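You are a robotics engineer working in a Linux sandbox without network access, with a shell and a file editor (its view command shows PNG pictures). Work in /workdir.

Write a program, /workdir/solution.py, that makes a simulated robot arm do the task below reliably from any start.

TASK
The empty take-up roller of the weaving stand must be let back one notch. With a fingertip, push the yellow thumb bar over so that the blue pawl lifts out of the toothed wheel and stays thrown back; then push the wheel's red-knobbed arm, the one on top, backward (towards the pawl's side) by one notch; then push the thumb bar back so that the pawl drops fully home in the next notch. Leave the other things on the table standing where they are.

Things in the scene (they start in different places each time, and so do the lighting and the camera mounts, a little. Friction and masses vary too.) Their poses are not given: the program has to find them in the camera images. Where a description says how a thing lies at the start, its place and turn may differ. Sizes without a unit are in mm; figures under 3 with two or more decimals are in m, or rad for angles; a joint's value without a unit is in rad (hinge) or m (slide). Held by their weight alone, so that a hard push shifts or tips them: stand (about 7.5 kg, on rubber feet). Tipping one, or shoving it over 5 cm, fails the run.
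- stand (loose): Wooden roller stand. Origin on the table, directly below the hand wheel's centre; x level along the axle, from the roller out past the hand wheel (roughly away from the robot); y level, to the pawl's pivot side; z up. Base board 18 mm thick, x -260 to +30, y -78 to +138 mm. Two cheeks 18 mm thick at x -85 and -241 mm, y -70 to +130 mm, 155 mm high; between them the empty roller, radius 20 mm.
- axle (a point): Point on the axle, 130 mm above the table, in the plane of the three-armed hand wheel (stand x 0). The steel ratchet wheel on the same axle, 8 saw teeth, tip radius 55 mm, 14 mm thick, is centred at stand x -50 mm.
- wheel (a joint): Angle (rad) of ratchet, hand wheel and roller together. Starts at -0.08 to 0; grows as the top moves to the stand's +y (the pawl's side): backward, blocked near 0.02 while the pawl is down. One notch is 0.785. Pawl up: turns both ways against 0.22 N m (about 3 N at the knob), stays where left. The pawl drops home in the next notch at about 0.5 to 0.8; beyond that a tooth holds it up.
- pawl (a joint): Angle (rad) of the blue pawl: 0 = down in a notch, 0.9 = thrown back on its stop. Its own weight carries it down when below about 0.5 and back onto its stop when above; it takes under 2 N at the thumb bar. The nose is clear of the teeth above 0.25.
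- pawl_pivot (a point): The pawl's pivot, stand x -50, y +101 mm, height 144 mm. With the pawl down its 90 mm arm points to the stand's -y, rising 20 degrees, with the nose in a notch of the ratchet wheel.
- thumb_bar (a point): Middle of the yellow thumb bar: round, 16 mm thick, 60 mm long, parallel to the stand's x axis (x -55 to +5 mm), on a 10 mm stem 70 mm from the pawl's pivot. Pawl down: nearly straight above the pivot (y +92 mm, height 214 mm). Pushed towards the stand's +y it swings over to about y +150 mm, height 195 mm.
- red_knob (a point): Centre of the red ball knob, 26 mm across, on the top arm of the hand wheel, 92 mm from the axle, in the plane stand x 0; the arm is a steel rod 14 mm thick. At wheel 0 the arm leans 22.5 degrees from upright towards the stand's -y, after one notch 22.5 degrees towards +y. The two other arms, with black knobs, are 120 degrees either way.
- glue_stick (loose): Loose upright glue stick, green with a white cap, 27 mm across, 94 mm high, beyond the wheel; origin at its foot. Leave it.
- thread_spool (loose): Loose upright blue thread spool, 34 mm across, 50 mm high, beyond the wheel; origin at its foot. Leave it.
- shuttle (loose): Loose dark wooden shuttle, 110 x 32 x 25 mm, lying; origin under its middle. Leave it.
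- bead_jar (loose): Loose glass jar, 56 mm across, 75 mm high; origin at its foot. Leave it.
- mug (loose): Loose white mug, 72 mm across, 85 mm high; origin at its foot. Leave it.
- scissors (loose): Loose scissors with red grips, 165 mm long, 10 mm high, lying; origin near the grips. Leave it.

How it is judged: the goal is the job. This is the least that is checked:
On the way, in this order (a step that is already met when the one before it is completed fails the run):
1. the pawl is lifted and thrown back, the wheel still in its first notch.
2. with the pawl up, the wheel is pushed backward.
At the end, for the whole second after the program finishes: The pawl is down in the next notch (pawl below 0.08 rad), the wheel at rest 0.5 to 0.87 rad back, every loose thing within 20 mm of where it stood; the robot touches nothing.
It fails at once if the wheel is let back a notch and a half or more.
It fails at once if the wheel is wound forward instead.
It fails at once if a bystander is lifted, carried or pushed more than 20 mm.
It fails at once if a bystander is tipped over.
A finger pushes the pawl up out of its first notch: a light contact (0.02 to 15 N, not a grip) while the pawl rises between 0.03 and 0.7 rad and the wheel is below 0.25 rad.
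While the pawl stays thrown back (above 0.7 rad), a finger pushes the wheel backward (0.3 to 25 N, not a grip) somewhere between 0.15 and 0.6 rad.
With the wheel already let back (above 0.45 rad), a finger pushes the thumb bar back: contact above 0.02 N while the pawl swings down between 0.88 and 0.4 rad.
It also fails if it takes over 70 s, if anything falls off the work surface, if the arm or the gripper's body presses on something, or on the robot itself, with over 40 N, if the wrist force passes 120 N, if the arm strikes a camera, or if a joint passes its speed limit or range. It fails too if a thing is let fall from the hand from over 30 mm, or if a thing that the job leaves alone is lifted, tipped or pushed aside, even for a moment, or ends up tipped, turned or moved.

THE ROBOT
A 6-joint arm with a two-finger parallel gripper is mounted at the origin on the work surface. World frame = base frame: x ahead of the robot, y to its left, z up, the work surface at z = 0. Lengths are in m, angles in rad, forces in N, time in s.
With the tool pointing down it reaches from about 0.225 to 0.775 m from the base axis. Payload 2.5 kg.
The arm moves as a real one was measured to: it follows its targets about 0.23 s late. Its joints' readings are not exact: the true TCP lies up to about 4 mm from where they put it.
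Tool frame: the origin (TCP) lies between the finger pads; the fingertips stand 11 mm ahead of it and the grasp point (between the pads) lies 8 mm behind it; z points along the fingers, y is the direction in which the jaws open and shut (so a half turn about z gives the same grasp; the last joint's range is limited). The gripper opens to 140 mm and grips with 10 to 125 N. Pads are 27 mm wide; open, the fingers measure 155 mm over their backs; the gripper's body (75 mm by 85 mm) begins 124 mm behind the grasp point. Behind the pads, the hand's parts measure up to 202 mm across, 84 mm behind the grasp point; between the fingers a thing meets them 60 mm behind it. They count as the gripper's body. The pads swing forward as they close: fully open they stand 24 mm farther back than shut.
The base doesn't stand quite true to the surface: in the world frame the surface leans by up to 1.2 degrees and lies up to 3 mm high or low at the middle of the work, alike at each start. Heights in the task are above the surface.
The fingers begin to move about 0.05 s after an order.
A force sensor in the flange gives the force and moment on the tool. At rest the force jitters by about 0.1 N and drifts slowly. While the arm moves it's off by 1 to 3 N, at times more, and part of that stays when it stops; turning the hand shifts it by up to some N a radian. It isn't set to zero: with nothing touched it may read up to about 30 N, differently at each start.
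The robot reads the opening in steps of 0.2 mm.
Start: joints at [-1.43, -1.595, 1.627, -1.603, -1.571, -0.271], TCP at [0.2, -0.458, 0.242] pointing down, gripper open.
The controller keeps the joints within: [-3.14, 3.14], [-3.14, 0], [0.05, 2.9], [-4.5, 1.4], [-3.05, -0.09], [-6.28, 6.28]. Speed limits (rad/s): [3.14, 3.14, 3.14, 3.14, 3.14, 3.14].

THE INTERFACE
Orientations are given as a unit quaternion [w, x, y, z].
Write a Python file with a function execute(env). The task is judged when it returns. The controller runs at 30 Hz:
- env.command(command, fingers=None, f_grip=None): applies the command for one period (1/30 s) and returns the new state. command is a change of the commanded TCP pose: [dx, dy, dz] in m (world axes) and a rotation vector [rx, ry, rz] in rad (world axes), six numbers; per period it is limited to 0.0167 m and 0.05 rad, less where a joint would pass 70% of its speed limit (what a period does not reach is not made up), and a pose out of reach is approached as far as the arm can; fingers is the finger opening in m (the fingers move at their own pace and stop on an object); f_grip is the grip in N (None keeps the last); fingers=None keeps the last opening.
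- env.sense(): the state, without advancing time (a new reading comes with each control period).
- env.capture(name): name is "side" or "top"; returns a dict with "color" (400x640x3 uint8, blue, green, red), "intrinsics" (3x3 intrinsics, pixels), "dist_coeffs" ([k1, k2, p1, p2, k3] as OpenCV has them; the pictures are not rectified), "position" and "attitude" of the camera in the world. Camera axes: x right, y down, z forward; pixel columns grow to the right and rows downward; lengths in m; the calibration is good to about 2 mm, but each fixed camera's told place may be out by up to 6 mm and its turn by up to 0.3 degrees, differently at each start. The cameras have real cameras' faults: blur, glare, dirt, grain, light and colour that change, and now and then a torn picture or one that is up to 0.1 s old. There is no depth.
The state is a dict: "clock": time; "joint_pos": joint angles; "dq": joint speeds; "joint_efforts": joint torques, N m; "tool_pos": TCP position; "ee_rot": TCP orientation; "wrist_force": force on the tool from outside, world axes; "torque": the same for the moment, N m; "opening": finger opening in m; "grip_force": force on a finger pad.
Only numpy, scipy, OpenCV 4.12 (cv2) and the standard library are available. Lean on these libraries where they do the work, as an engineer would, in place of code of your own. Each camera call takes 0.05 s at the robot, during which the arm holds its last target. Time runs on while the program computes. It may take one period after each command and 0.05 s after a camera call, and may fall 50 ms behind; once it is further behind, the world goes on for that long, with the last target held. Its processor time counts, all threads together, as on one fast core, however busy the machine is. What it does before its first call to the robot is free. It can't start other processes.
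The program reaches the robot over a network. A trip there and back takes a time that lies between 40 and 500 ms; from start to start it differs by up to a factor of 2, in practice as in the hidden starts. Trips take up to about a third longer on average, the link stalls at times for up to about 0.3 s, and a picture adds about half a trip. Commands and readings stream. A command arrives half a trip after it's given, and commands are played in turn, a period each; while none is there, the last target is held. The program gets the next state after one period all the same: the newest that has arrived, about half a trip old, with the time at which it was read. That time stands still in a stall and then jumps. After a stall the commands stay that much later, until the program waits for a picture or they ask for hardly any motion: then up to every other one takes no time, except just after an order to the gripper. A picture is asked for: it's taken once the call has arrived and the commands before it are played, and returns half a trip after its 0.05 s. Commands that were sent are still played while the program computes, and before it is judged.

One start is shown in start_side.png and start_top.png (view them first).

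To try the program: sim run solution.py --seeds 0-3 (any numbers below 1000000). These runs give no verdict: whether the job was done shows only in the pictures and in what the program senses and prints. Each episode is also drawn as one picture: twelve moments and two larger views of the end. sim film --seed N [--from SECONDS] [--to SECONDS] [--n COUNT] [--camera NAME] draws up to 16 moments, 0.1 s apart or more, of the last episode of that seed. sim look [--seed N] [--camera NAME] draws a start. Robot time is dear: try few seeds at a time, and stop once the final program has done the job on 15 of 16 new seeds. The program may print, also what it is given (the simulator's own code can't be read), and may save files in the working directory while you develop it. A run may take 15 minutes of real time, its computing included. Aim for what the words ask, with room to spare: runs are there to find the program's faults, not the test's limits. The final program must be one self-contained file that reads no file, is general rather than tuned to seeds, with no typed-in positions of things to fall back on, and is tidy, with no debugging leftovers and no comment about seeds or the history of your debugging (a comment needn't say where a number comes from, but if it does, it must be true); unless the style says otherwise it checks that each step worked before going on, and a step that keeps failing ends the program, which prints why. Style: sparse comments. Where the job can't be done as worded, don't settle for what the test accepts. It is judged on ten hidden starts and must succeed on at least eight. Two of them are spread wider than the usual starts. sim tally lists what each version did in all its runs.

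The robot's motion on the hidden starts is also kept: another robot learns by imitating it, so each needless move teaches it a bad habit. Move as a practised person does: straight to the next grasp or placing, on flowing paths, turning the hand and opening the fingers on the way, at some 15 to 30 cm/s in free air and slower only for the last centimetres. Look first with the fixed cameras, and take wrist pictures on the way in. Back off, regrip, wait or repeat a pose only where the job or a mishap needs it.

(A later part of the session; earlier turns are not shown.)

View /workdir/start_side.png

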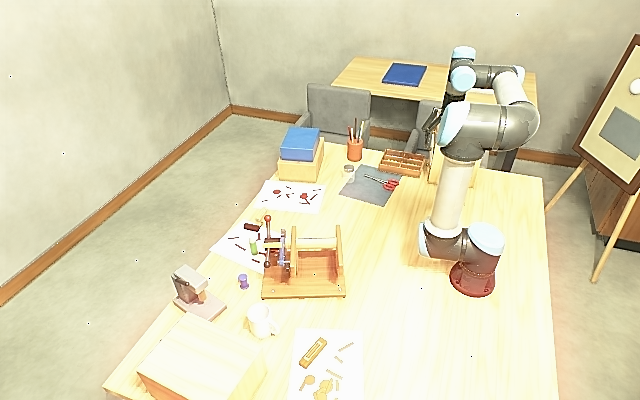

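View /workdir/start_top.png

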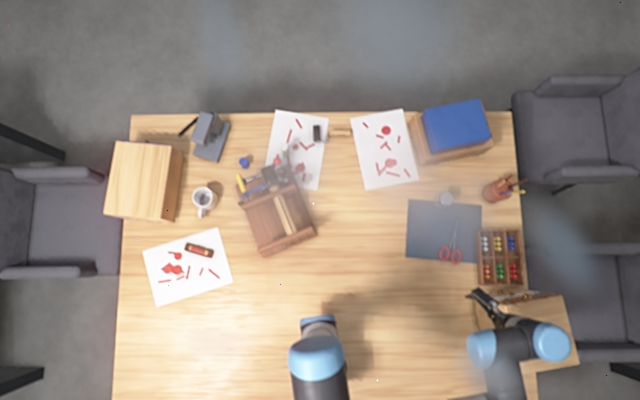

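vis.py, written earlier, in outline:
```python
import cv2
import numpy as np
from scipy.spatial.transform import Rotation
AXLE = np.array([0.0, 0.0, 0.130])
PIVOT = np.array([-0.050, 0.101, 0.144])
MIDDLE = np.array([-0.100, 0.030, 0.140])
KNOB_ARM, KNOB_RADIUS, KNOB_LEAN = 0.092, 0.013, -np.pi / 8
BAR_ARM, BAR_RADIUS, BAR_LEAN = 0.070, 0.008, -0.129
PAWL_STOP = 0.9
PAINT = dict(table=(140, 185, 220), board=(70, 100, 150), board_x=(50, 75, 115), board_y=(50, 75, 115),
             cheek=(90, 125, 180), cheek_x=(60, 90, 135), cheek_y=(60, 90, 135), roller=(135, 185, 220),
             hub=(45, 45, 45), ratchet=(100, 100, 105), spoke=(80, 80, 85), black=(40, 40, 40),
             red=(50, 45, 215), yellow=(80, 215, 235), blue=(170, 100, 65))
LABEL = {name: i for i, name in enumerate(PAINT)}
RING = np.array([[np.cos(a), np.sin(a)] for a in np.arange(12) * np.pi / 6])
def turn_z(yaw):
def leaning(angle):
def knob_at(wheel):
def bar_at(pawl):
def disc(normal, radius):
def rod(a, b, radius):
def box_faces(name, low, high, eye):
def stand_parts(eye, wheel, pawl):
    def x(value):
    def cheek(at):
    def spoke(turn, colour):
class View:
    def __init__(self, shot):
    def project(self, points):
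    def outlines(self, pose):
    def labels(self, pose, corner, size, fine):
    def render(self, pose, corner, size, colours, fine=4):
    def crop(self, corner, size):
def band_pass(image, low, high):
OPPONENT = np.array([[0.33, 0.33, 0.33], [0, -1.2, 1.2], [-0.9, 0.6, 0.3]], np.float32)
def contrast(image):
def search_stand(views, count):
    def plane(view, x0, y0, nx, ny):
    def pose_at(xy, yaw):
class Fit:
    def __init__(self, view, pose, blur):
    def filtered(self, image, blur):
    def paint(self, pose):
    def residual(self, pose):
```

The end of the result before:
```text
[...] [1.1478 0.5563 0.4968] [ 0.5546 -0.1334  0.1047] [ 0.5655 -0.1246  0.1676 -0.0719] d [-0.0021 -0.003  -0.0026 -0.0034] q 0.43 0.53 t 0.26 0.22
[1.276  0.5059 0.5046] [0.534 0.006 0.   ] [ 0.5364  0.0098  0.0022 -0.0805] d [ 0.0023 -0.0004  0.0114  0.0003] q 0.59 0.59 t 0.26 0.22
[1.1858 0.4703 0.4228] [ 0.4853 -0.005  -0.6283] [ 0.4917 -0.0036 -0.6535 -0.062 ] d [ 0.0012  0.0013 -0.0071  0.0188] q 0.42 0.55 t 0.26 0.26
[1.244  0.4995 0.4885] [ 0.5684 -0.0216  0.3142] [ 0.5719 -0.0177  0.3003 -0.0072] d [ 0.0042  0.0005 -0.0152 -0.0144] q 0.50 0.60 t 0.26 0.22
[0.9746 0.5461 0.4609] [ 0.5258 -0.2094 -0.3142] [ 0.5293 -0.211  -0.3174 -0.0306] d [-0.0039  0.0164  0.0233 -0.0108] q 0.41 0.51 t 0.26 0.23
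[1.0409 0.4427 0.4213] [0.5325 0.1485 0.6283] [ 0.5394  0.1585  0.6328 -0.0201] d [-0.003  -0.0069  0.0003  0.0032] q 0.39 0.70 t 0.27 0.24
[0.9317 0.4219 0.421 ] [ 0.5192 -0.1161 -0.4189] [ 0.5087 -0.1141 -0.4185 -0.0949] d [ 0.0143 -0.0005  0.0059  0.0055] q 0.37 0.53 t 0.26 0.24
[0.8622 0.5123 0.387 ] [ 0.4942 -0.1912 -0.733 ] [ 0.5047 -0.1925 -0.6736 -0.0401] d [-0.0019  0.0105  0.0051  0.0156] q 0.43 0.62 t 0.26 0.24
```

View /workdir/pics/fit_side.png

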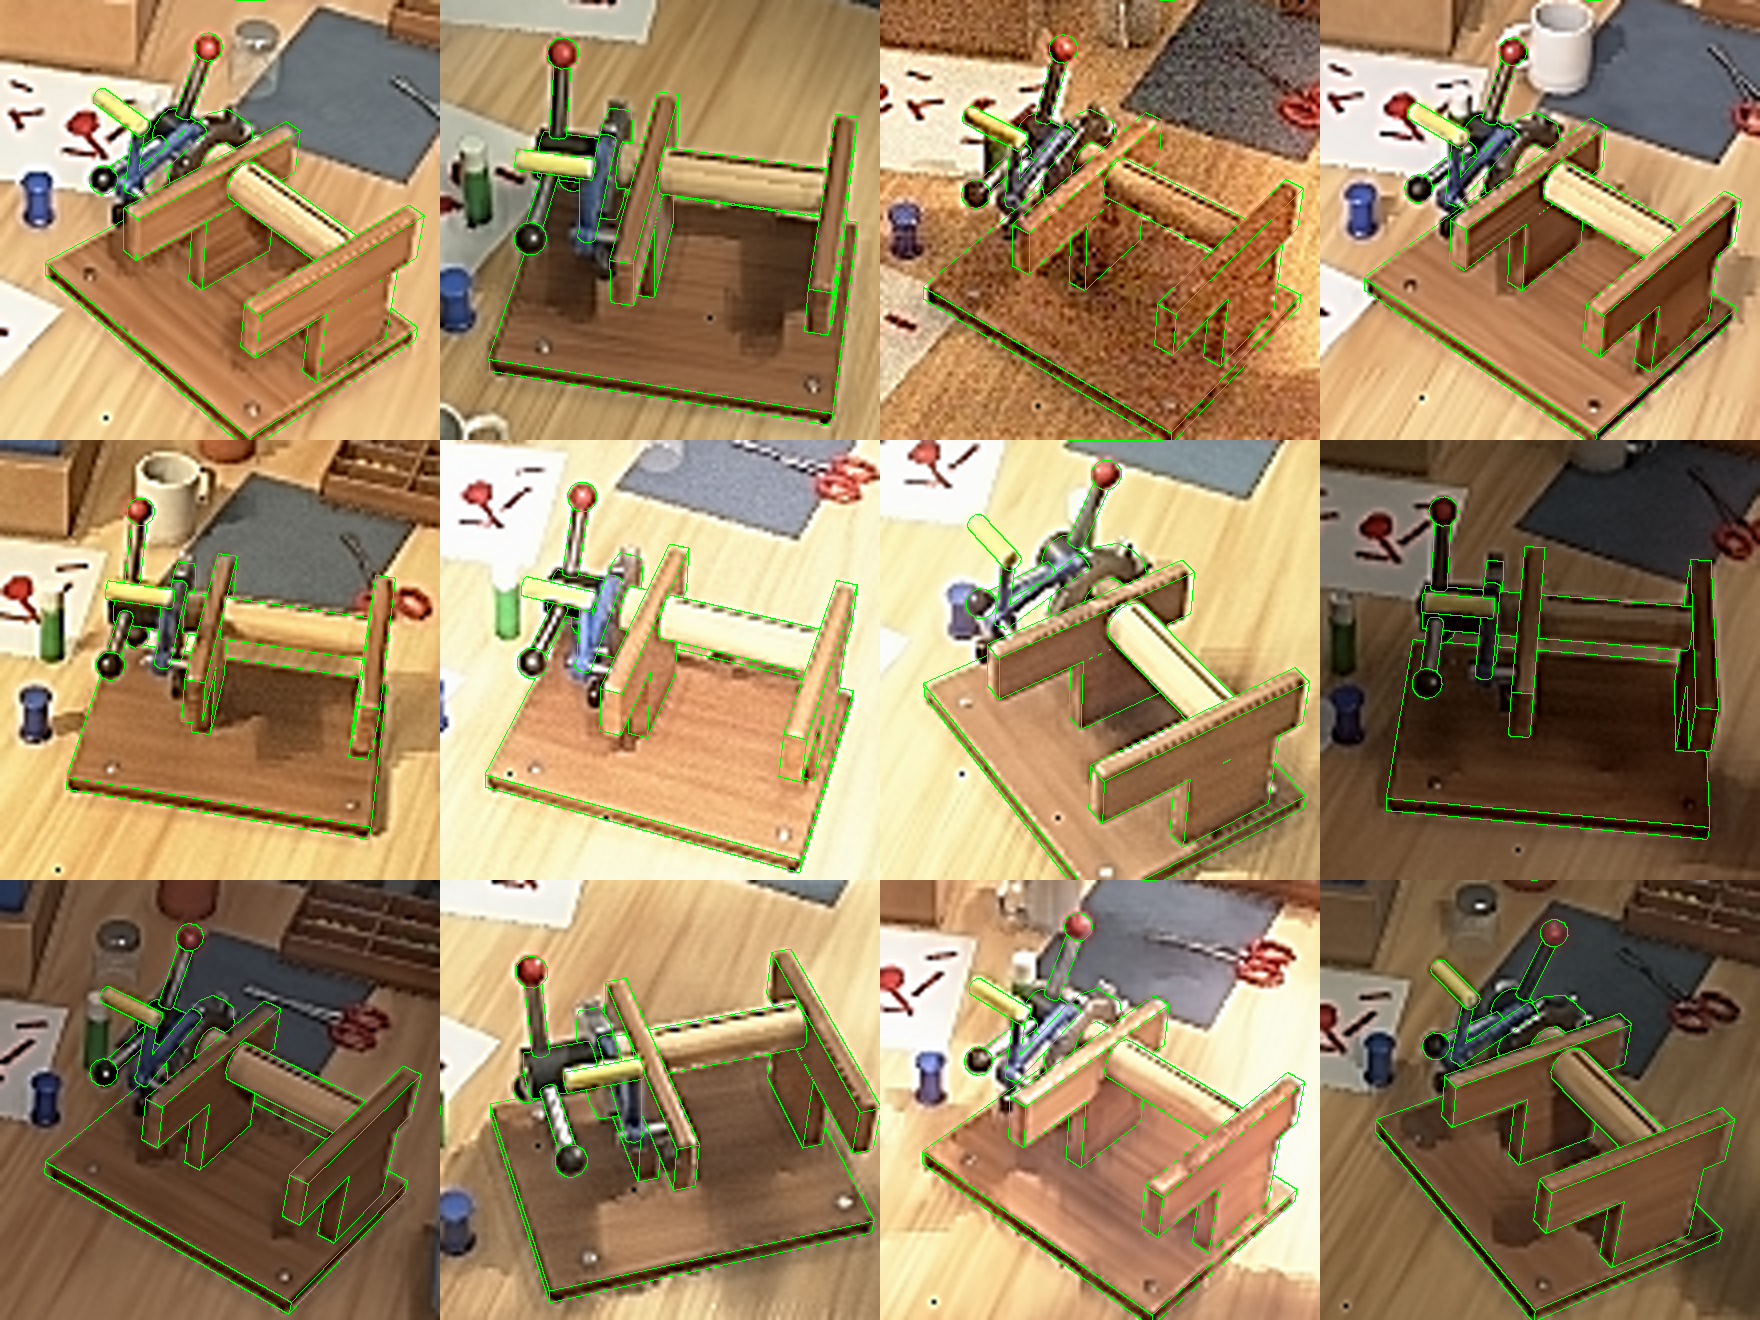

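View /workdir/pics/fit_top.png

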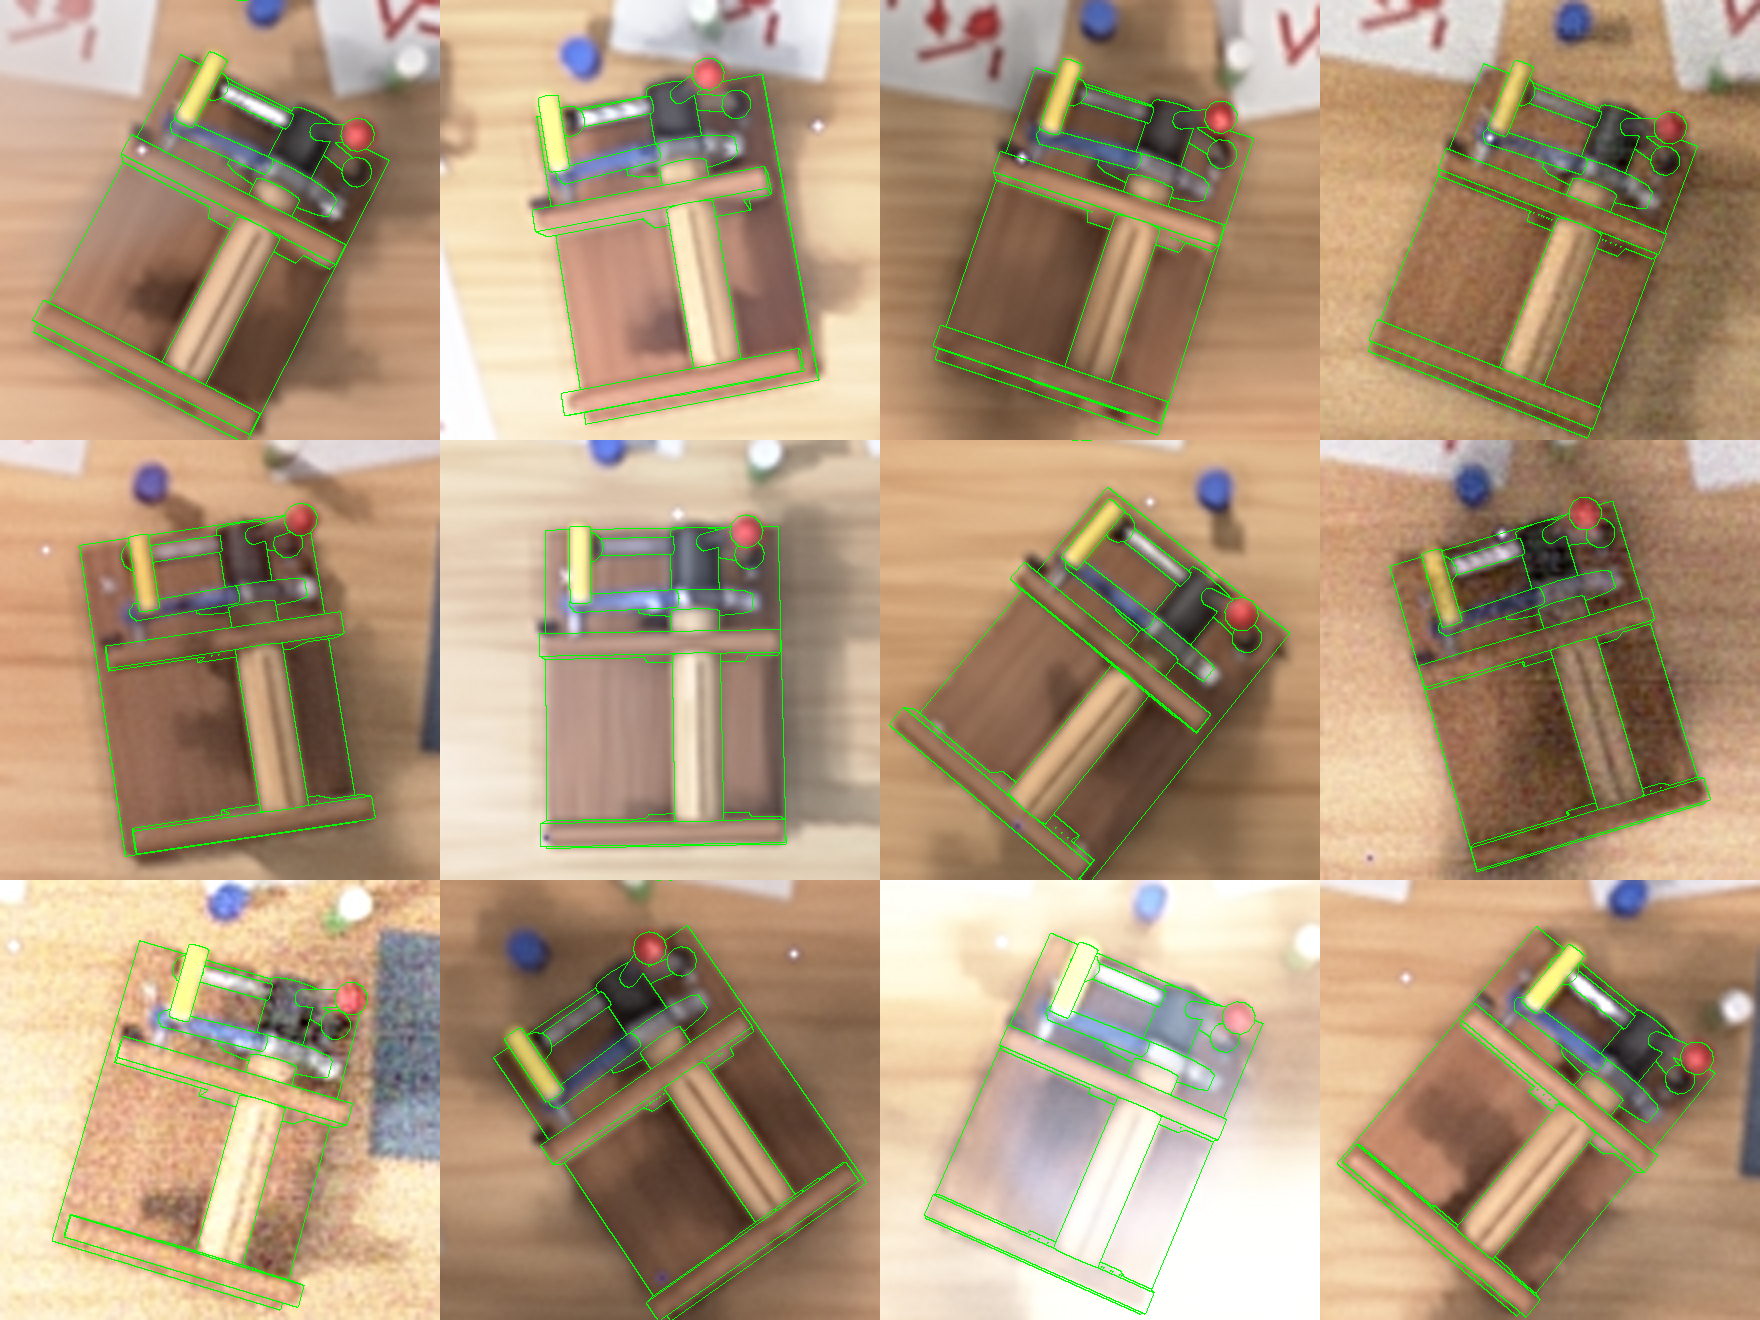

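```bash
cd /workdir; cp vis.py exp.py; cat >> exp.py <<'E'

import pickle,time
def execute(env):
    log={'s':[],'pics':[]}
    shots=[env.capture(n) for n in('side','top')]
    vs=[View(s) for s in shots]
    c=search_stand(vs,1)[0][0]
    ps=[refine(v,c)[0] for v in vs]
    log['shots']=shots;log['ps']=ps
    A=np.zeros((3,3));b=np.zeros(3)
    ref=np.array([-.01,.04,.2])
    for v,p in zip(vs,ps):
        q=turn_z(p[2])@ref+[p[0],p[1],0];d=q-v.eye;d/=np.linalg.norm(d);W=(np.eye(3)-np.outer(d,d))/.004**2;A+=W;b+=W@q
    A[2,2]+=1/.004**2;b[2]+=ref[2]/.004**2
    yaw=(ps[0][2]+ps[1][2])/2;Rz=turn_z(yaw);o=np.linalg.solve(A,b)-Rz@ref
    log['o']=o;log['yaw']=yaw;print(o,yaw,ps)
    s=env.sense();cur=np.array([*s['tool_pos'],0.]);Rm=Rotation.from_quat(np.roll(s['ee_rot'],-1)).as_matrix()
    turn=(yaw-np.arctan2(Rm[1,0],Rm[0,0])+np.pi/2)%np.pi-np.pi/2
    def W(x,y,z):return np.array([*(o+Rz@[x,y,z+.011]),turn])
    def go(*legs):
        nonlocal cur
        pts=[cur]+[l[0] for l in legs];t=np.cumsum([0]+[np.linalg.norm((a-b)[:3])/l[1] for a,b,l in zip(pts,pts[1:],legs)])
        tt=np.arange(-9,t[-1]*30+10)/30;k=np.hanning(11)[1:-1];k/=k.sum()
        P=np.stack([np.convolve(np.interp(tt,t,np.array(pts)[:,i]),k,'valid') for i in range(4)],1)
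        for p in P:
            d=p-cur;cur=p;s=env.command([*d[:3],0,0,d[3]],fingers=0.0,f_grip=20);log['s'].append((cur.copy(),s))
    def pic(n):
        for i in range(8):log['s'].append((cur.copy(),env.command(np.zeros(6))))
        log['pics'].append((n,env.capture('side'),env.capture('top'),env.sense()))
    up=cur+[.04,.05,.05,0]
    go((up,.25),(W(-.01,.03,.28),.28),(W(-.01,.05,.24),.2),(W(-.01,.05,.193),.12));pic('pre')
    go((W(-.01,.137-.008-.01,.193),.05));pic('pawl')
    go((W(-.01,.05,.265),.2),(W(0,-.08,.265),.2),(W(0,-.08,.207),.12));pic('preknob')
    go((W(0,.024-.013-.01,.207),.05));pic('wheel')
    go((W(0,-.01,.26),.15),(W(-.01,.19,.26),.2),(W(-.01,.19,.187),.12));pic('preback')
    go((W(-.01,.112+.008+.01,.193),.05));pic('back')
    go((W(-.01,.15,.28),.15));pic('end')
    pickle.dump(log,open('/workdir/data/e_%d.pkl'%time.time_ns(),'wb'))
E
sim run exp.py --seeds 0-1; ls pics
```

```text
seed 0: ran (20.1 s, 0.55 s of it while the program computed)
  peaks (forces smoothed over 0.04 s; joint_speed as a share of its limit): {'wrist_N': 45.15, 'joint_speed': 0.19}
  printed:
    [ 0.58512536 -0.12255228 -0.00166084] -0.4829372071720046 [array([ 0.57910868, -0.11709303, -0.47744716,  0.00088413,  0.        ]), array([ 0.58903715, -0.1227729 , -0.48842725, -0.01114651,  0.        ])]
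seed 1: ran (20.9 s, 0.51 s of it while the program computed)
  peaks (forces smoothed over 0.04 s; joint_speed as a share of its limit): {'wrist_N': 9.31, 'joint_speed': 0.22}
  printed:
    [0.59514989 0.15954168 0.00352632] 0.16571493499519646 [array([ 0.59868921,  0.15009315,  0.16435386, -0.05776296,  0.        ]), array([ 0.59535644,  0.16319793,  0.16707601, -0.06459955,  0.        ])]
seed 0 drawn, picture: /workdir/pics/film_14_0.png
seed 1 drawn, picture: /workdir/pics/film_14_1.png
2 run
all_side.png
all_top.png
film_14_0.png
film_14_1.png
fit_side.png
fit_top.png
look_1.png
z.png
```

```bash
cd /workdir; cat > plot.py <<'E'
import pickle,glob,sys
from vis import *
fs=sorted(glob.glob('data/e_*.pkl'))[-int(sys.argv[1]):]
out=[];rows=[]
for f in fs:
    L=pickle.load(open(f,'rb'));Rz=turn_z(L['yaw'])
    t=np.array([s['clock'] for c,s in L['s']]);F=np.array([s['wrist_force'] for c,s in L['s']]);F=(F-F[0])@Rz
    P=(np.array([s['tool_pos'] for c,s in L['s']])-L['o'])@Rz;C=(np.array([c[:3] for c,s in L['s']])-L['o'])@Rz
    im=np.full((600,1800,3),255,np.uint8)
    for k in range(-7,8):cv2.line(im,(0,300-40*k),(1800,300-40*k),(220,)*3)
    for k in range(21):cv2.line(im,(k*90,0),(k*90,600),(220,)*3)
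    for v,col in((F[:,0]*40,(0,0,255)),(F[:,1]*40,(0,150,0)),(F[:,2]*40,(255,0,0)),(P[:,1]*1000,(0,0,0)),(C[:,1]*1000,(150,150,150)),(P[:,2]*1000,(200,0,200))):
        cv2.polylines(im,[np.stack([t*90,300-v],1).astype(np.int32)],False,col,1,cv2.LINE_AA)
    out.append(im)
    for k in (1,2):
        r=[]
        for p in L['pics']:
            v=View(p[k]);co=np.round(v.project(L['o']+Rz@[0,.05,.22]))-42
            r.append(cv2.resize(v.crop(co,(84,84)),None,fx=3.3,fy=3.3,interpolation=cv2.INTER_CUBIC).clip(0,255).astype(np.uint8))
        rows.append(np.hstack(r))
cv2.imwrite('pics/f.png',np.vstack(out));cv2.imwrite('pics/p.png',np.vstack(rows))
E
python3 plot.py 2
```

View /workdir/pics/f.png

View /workdir/pics/p.png

View /workdir/pics/film_14_0.png

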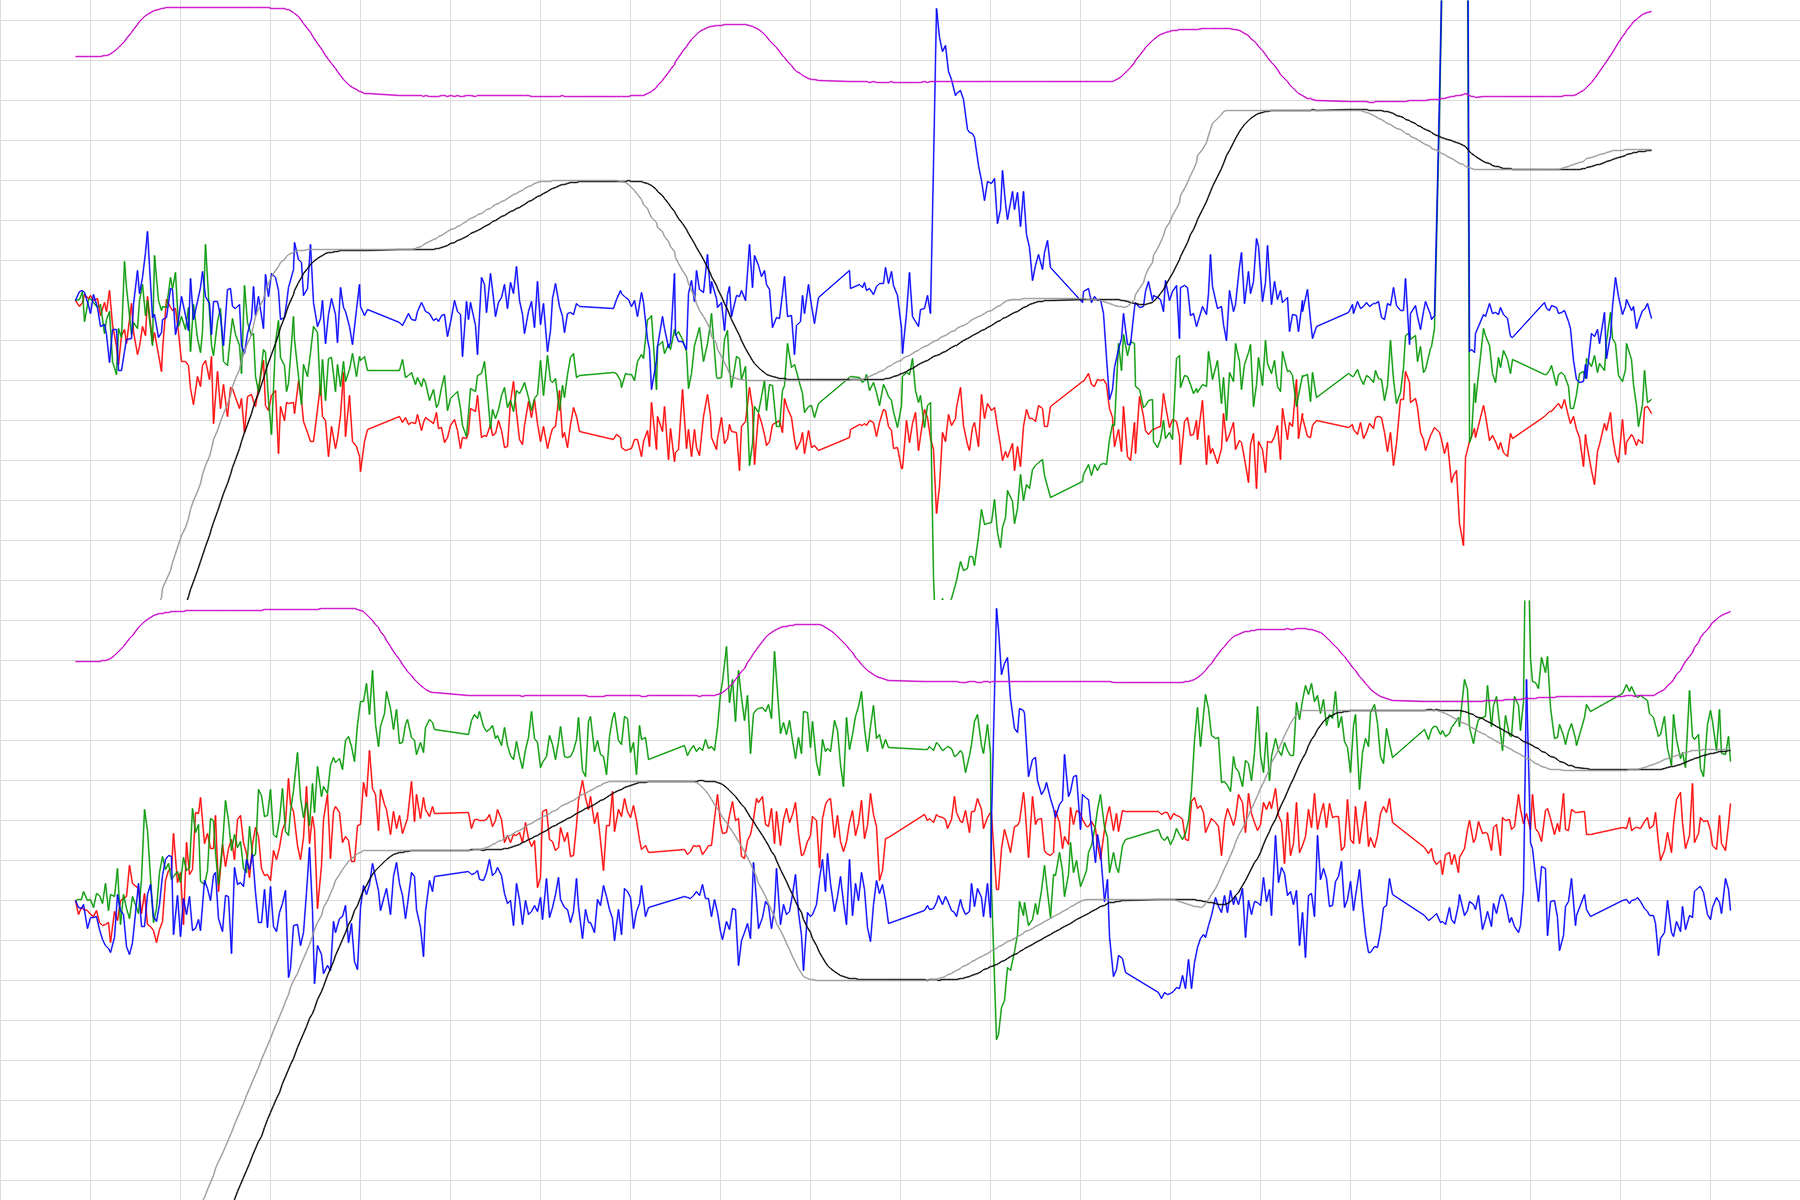

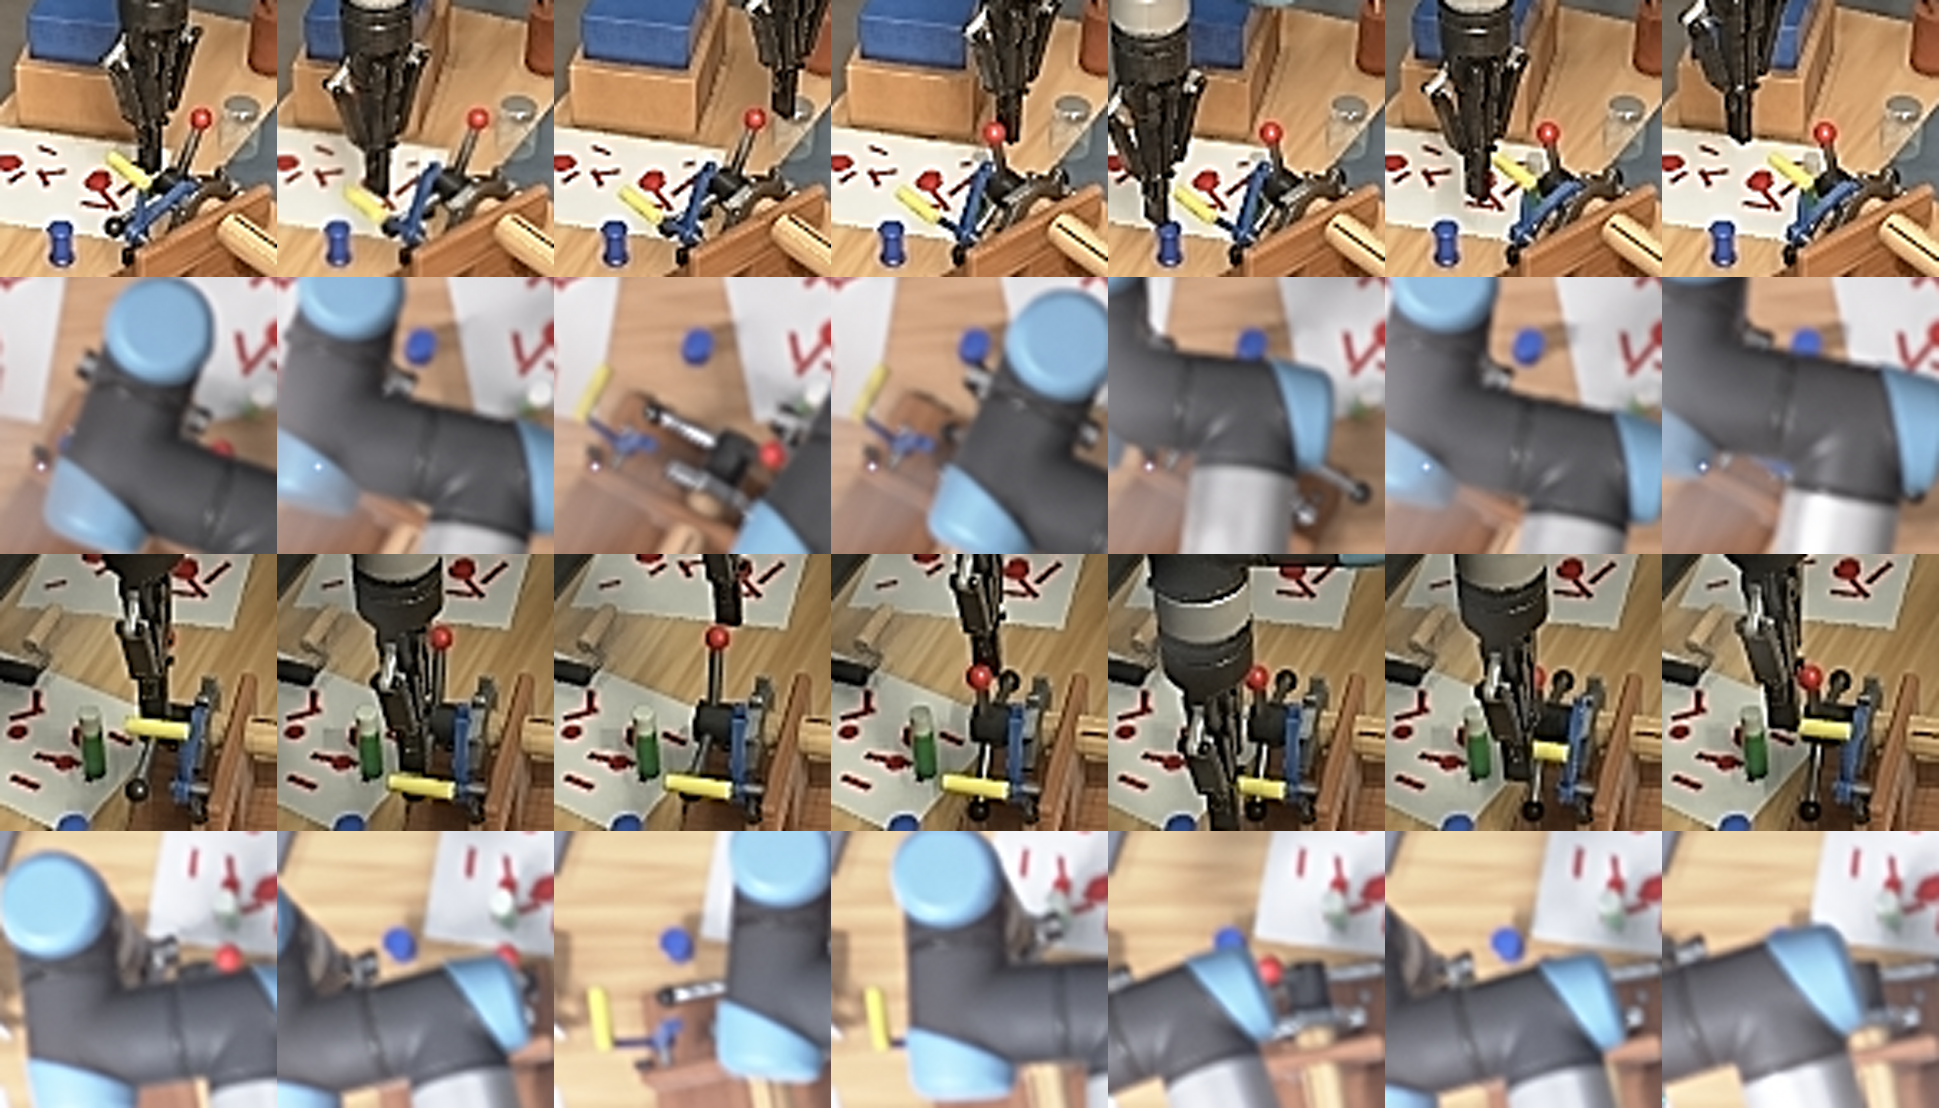

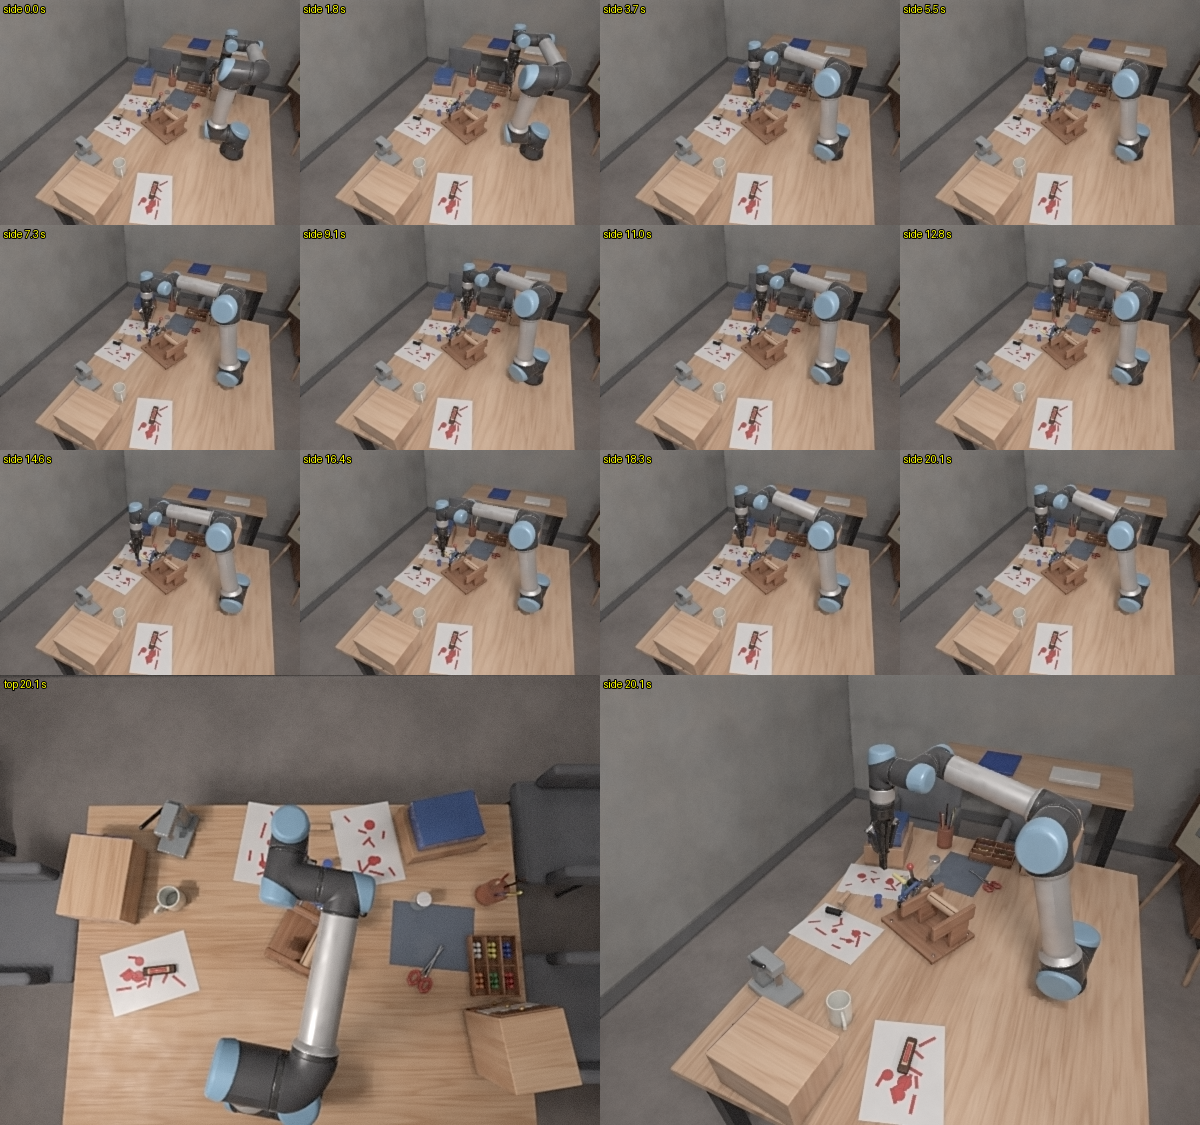

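```bash
cd /workdir; sed -e "s/F=np.array(\[s\['wrist_force'\]/F=np.array([s['torque']\/.22/" -e "s#pics/f.png#pics/tq.png#" plot.py > plot2.py; python3 plot2.py 2
python3 - <<'E'
import pickle,glob,numpy as np
np.set_printoptions(precision=4,suppress=True,linewidth=200)
for f in sorted(glob.glob('/workdir/data/e_*')):
    L=pickle.load(open(f,'rb'));t=np.array([s['clock'] for c,s in L['s']]);print(np.diff(t)[100:160]);print(L['s'][-1][1])
E
```

View /workdir/pics/tq.png

```text
[0.0334 0.0333 0.0417 0.025  0.0416 0.025  0.025  0.0417 0.0417 0.0333 0.025  0.025  0.0417 0.0333 0.0333 0.0417 0.0333 0.0334 0.025  0.0416 0.0167 0.0333 0.05   0.025  0.0417 0.0333 0.025  0.0417
 0.025  0.025  0.0417 0.0333 0.0333 0.0334 0.0333 0.0333 0.0334 0.025  0.0333 0.0333 0.0417 0.0333 0.0334 0.0333 0.0333 0.0334 0.0416 0.0334 0.025  0.0333 0.0417 0.0333 0.0167 0.0416 0.0334 0.0333
 0.0333 0.0334 0.375  0.0333]
{'clock': 18.35, 'joint_pos': array([-0.1867, -1.2253,  1.0803, -1.4262, -1.5708,  0.2962]), 'dq': array([ 0.0077,  0.0138, -0.0757,  0.0643,  0.    ,  0.0086]), 'joint_efforts': array([ -0.674 , -38.4848, -21.8992,  -2.6977,  -0.011 ,  -0.0013]), 'tool_pos': array([0.6458, 0.0144, 0.2867]), 'ee_rot': array([-0.    ,  0.971 , -0.2391,  0.0002]), 'wrist_force': array([  4.9285,  14.8914, -27.2261]), 'torque': array([0.334 , 0.0038, 0.0638]), 'grip_force': 0.0, 'opening': -0.0}
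[0.025  0.025  0.0417 0.025  0.05   0.0333 0.0333 0.0334 0.0333 0.0333 0.025  0.0417 0.0333 0.0167 0.05   0.0333 0.025  0.0417 0.0333 0.025  0.375  0.0334 0.025  0.0416 0.025  0.0417 0.0333 0.0334
 0.0333 0.025  0.025  0.05   0.0333 0.0334 0.025  0.0416 0.0334 0.025  0.0416 0.0334 0.0333 0.025  0.0417 0.0333 0.025  0.025  0.05   0.0333 0.0334 0.0333 0.0333 0.025  0.0417 0.0333 0.0334 0.0333
 0.0333 0.025  0.0417 0.0333]
{'clock': 19.2333, 'joint_pos': array([ 0.2871, -1.2434,  1.0914, -1.4193, -1.5708,  0.1213]), 'dq': array([ 0.0074,  0.0124, -0.073 ,  0.0641,  0.0005,  0.0091]), 'joint_efforts': array([ -0.7295, -37.8335, -21.9358,  -2.7034,  -0.0387,  -0.0049]), 'tool_pos': array([0.5608, 0.3053, 0.2919]), 'ee_rot': array([-0.0001,  0.9966,  0.0828,  0.0002]), 'wrist_force': array([  4.2101, -11.6853,  -6.9561]), 'torque': array([-0.0302,  0.0877, -0.1789]), 'grip_force': 0.0, 'opening': -0.0}
```

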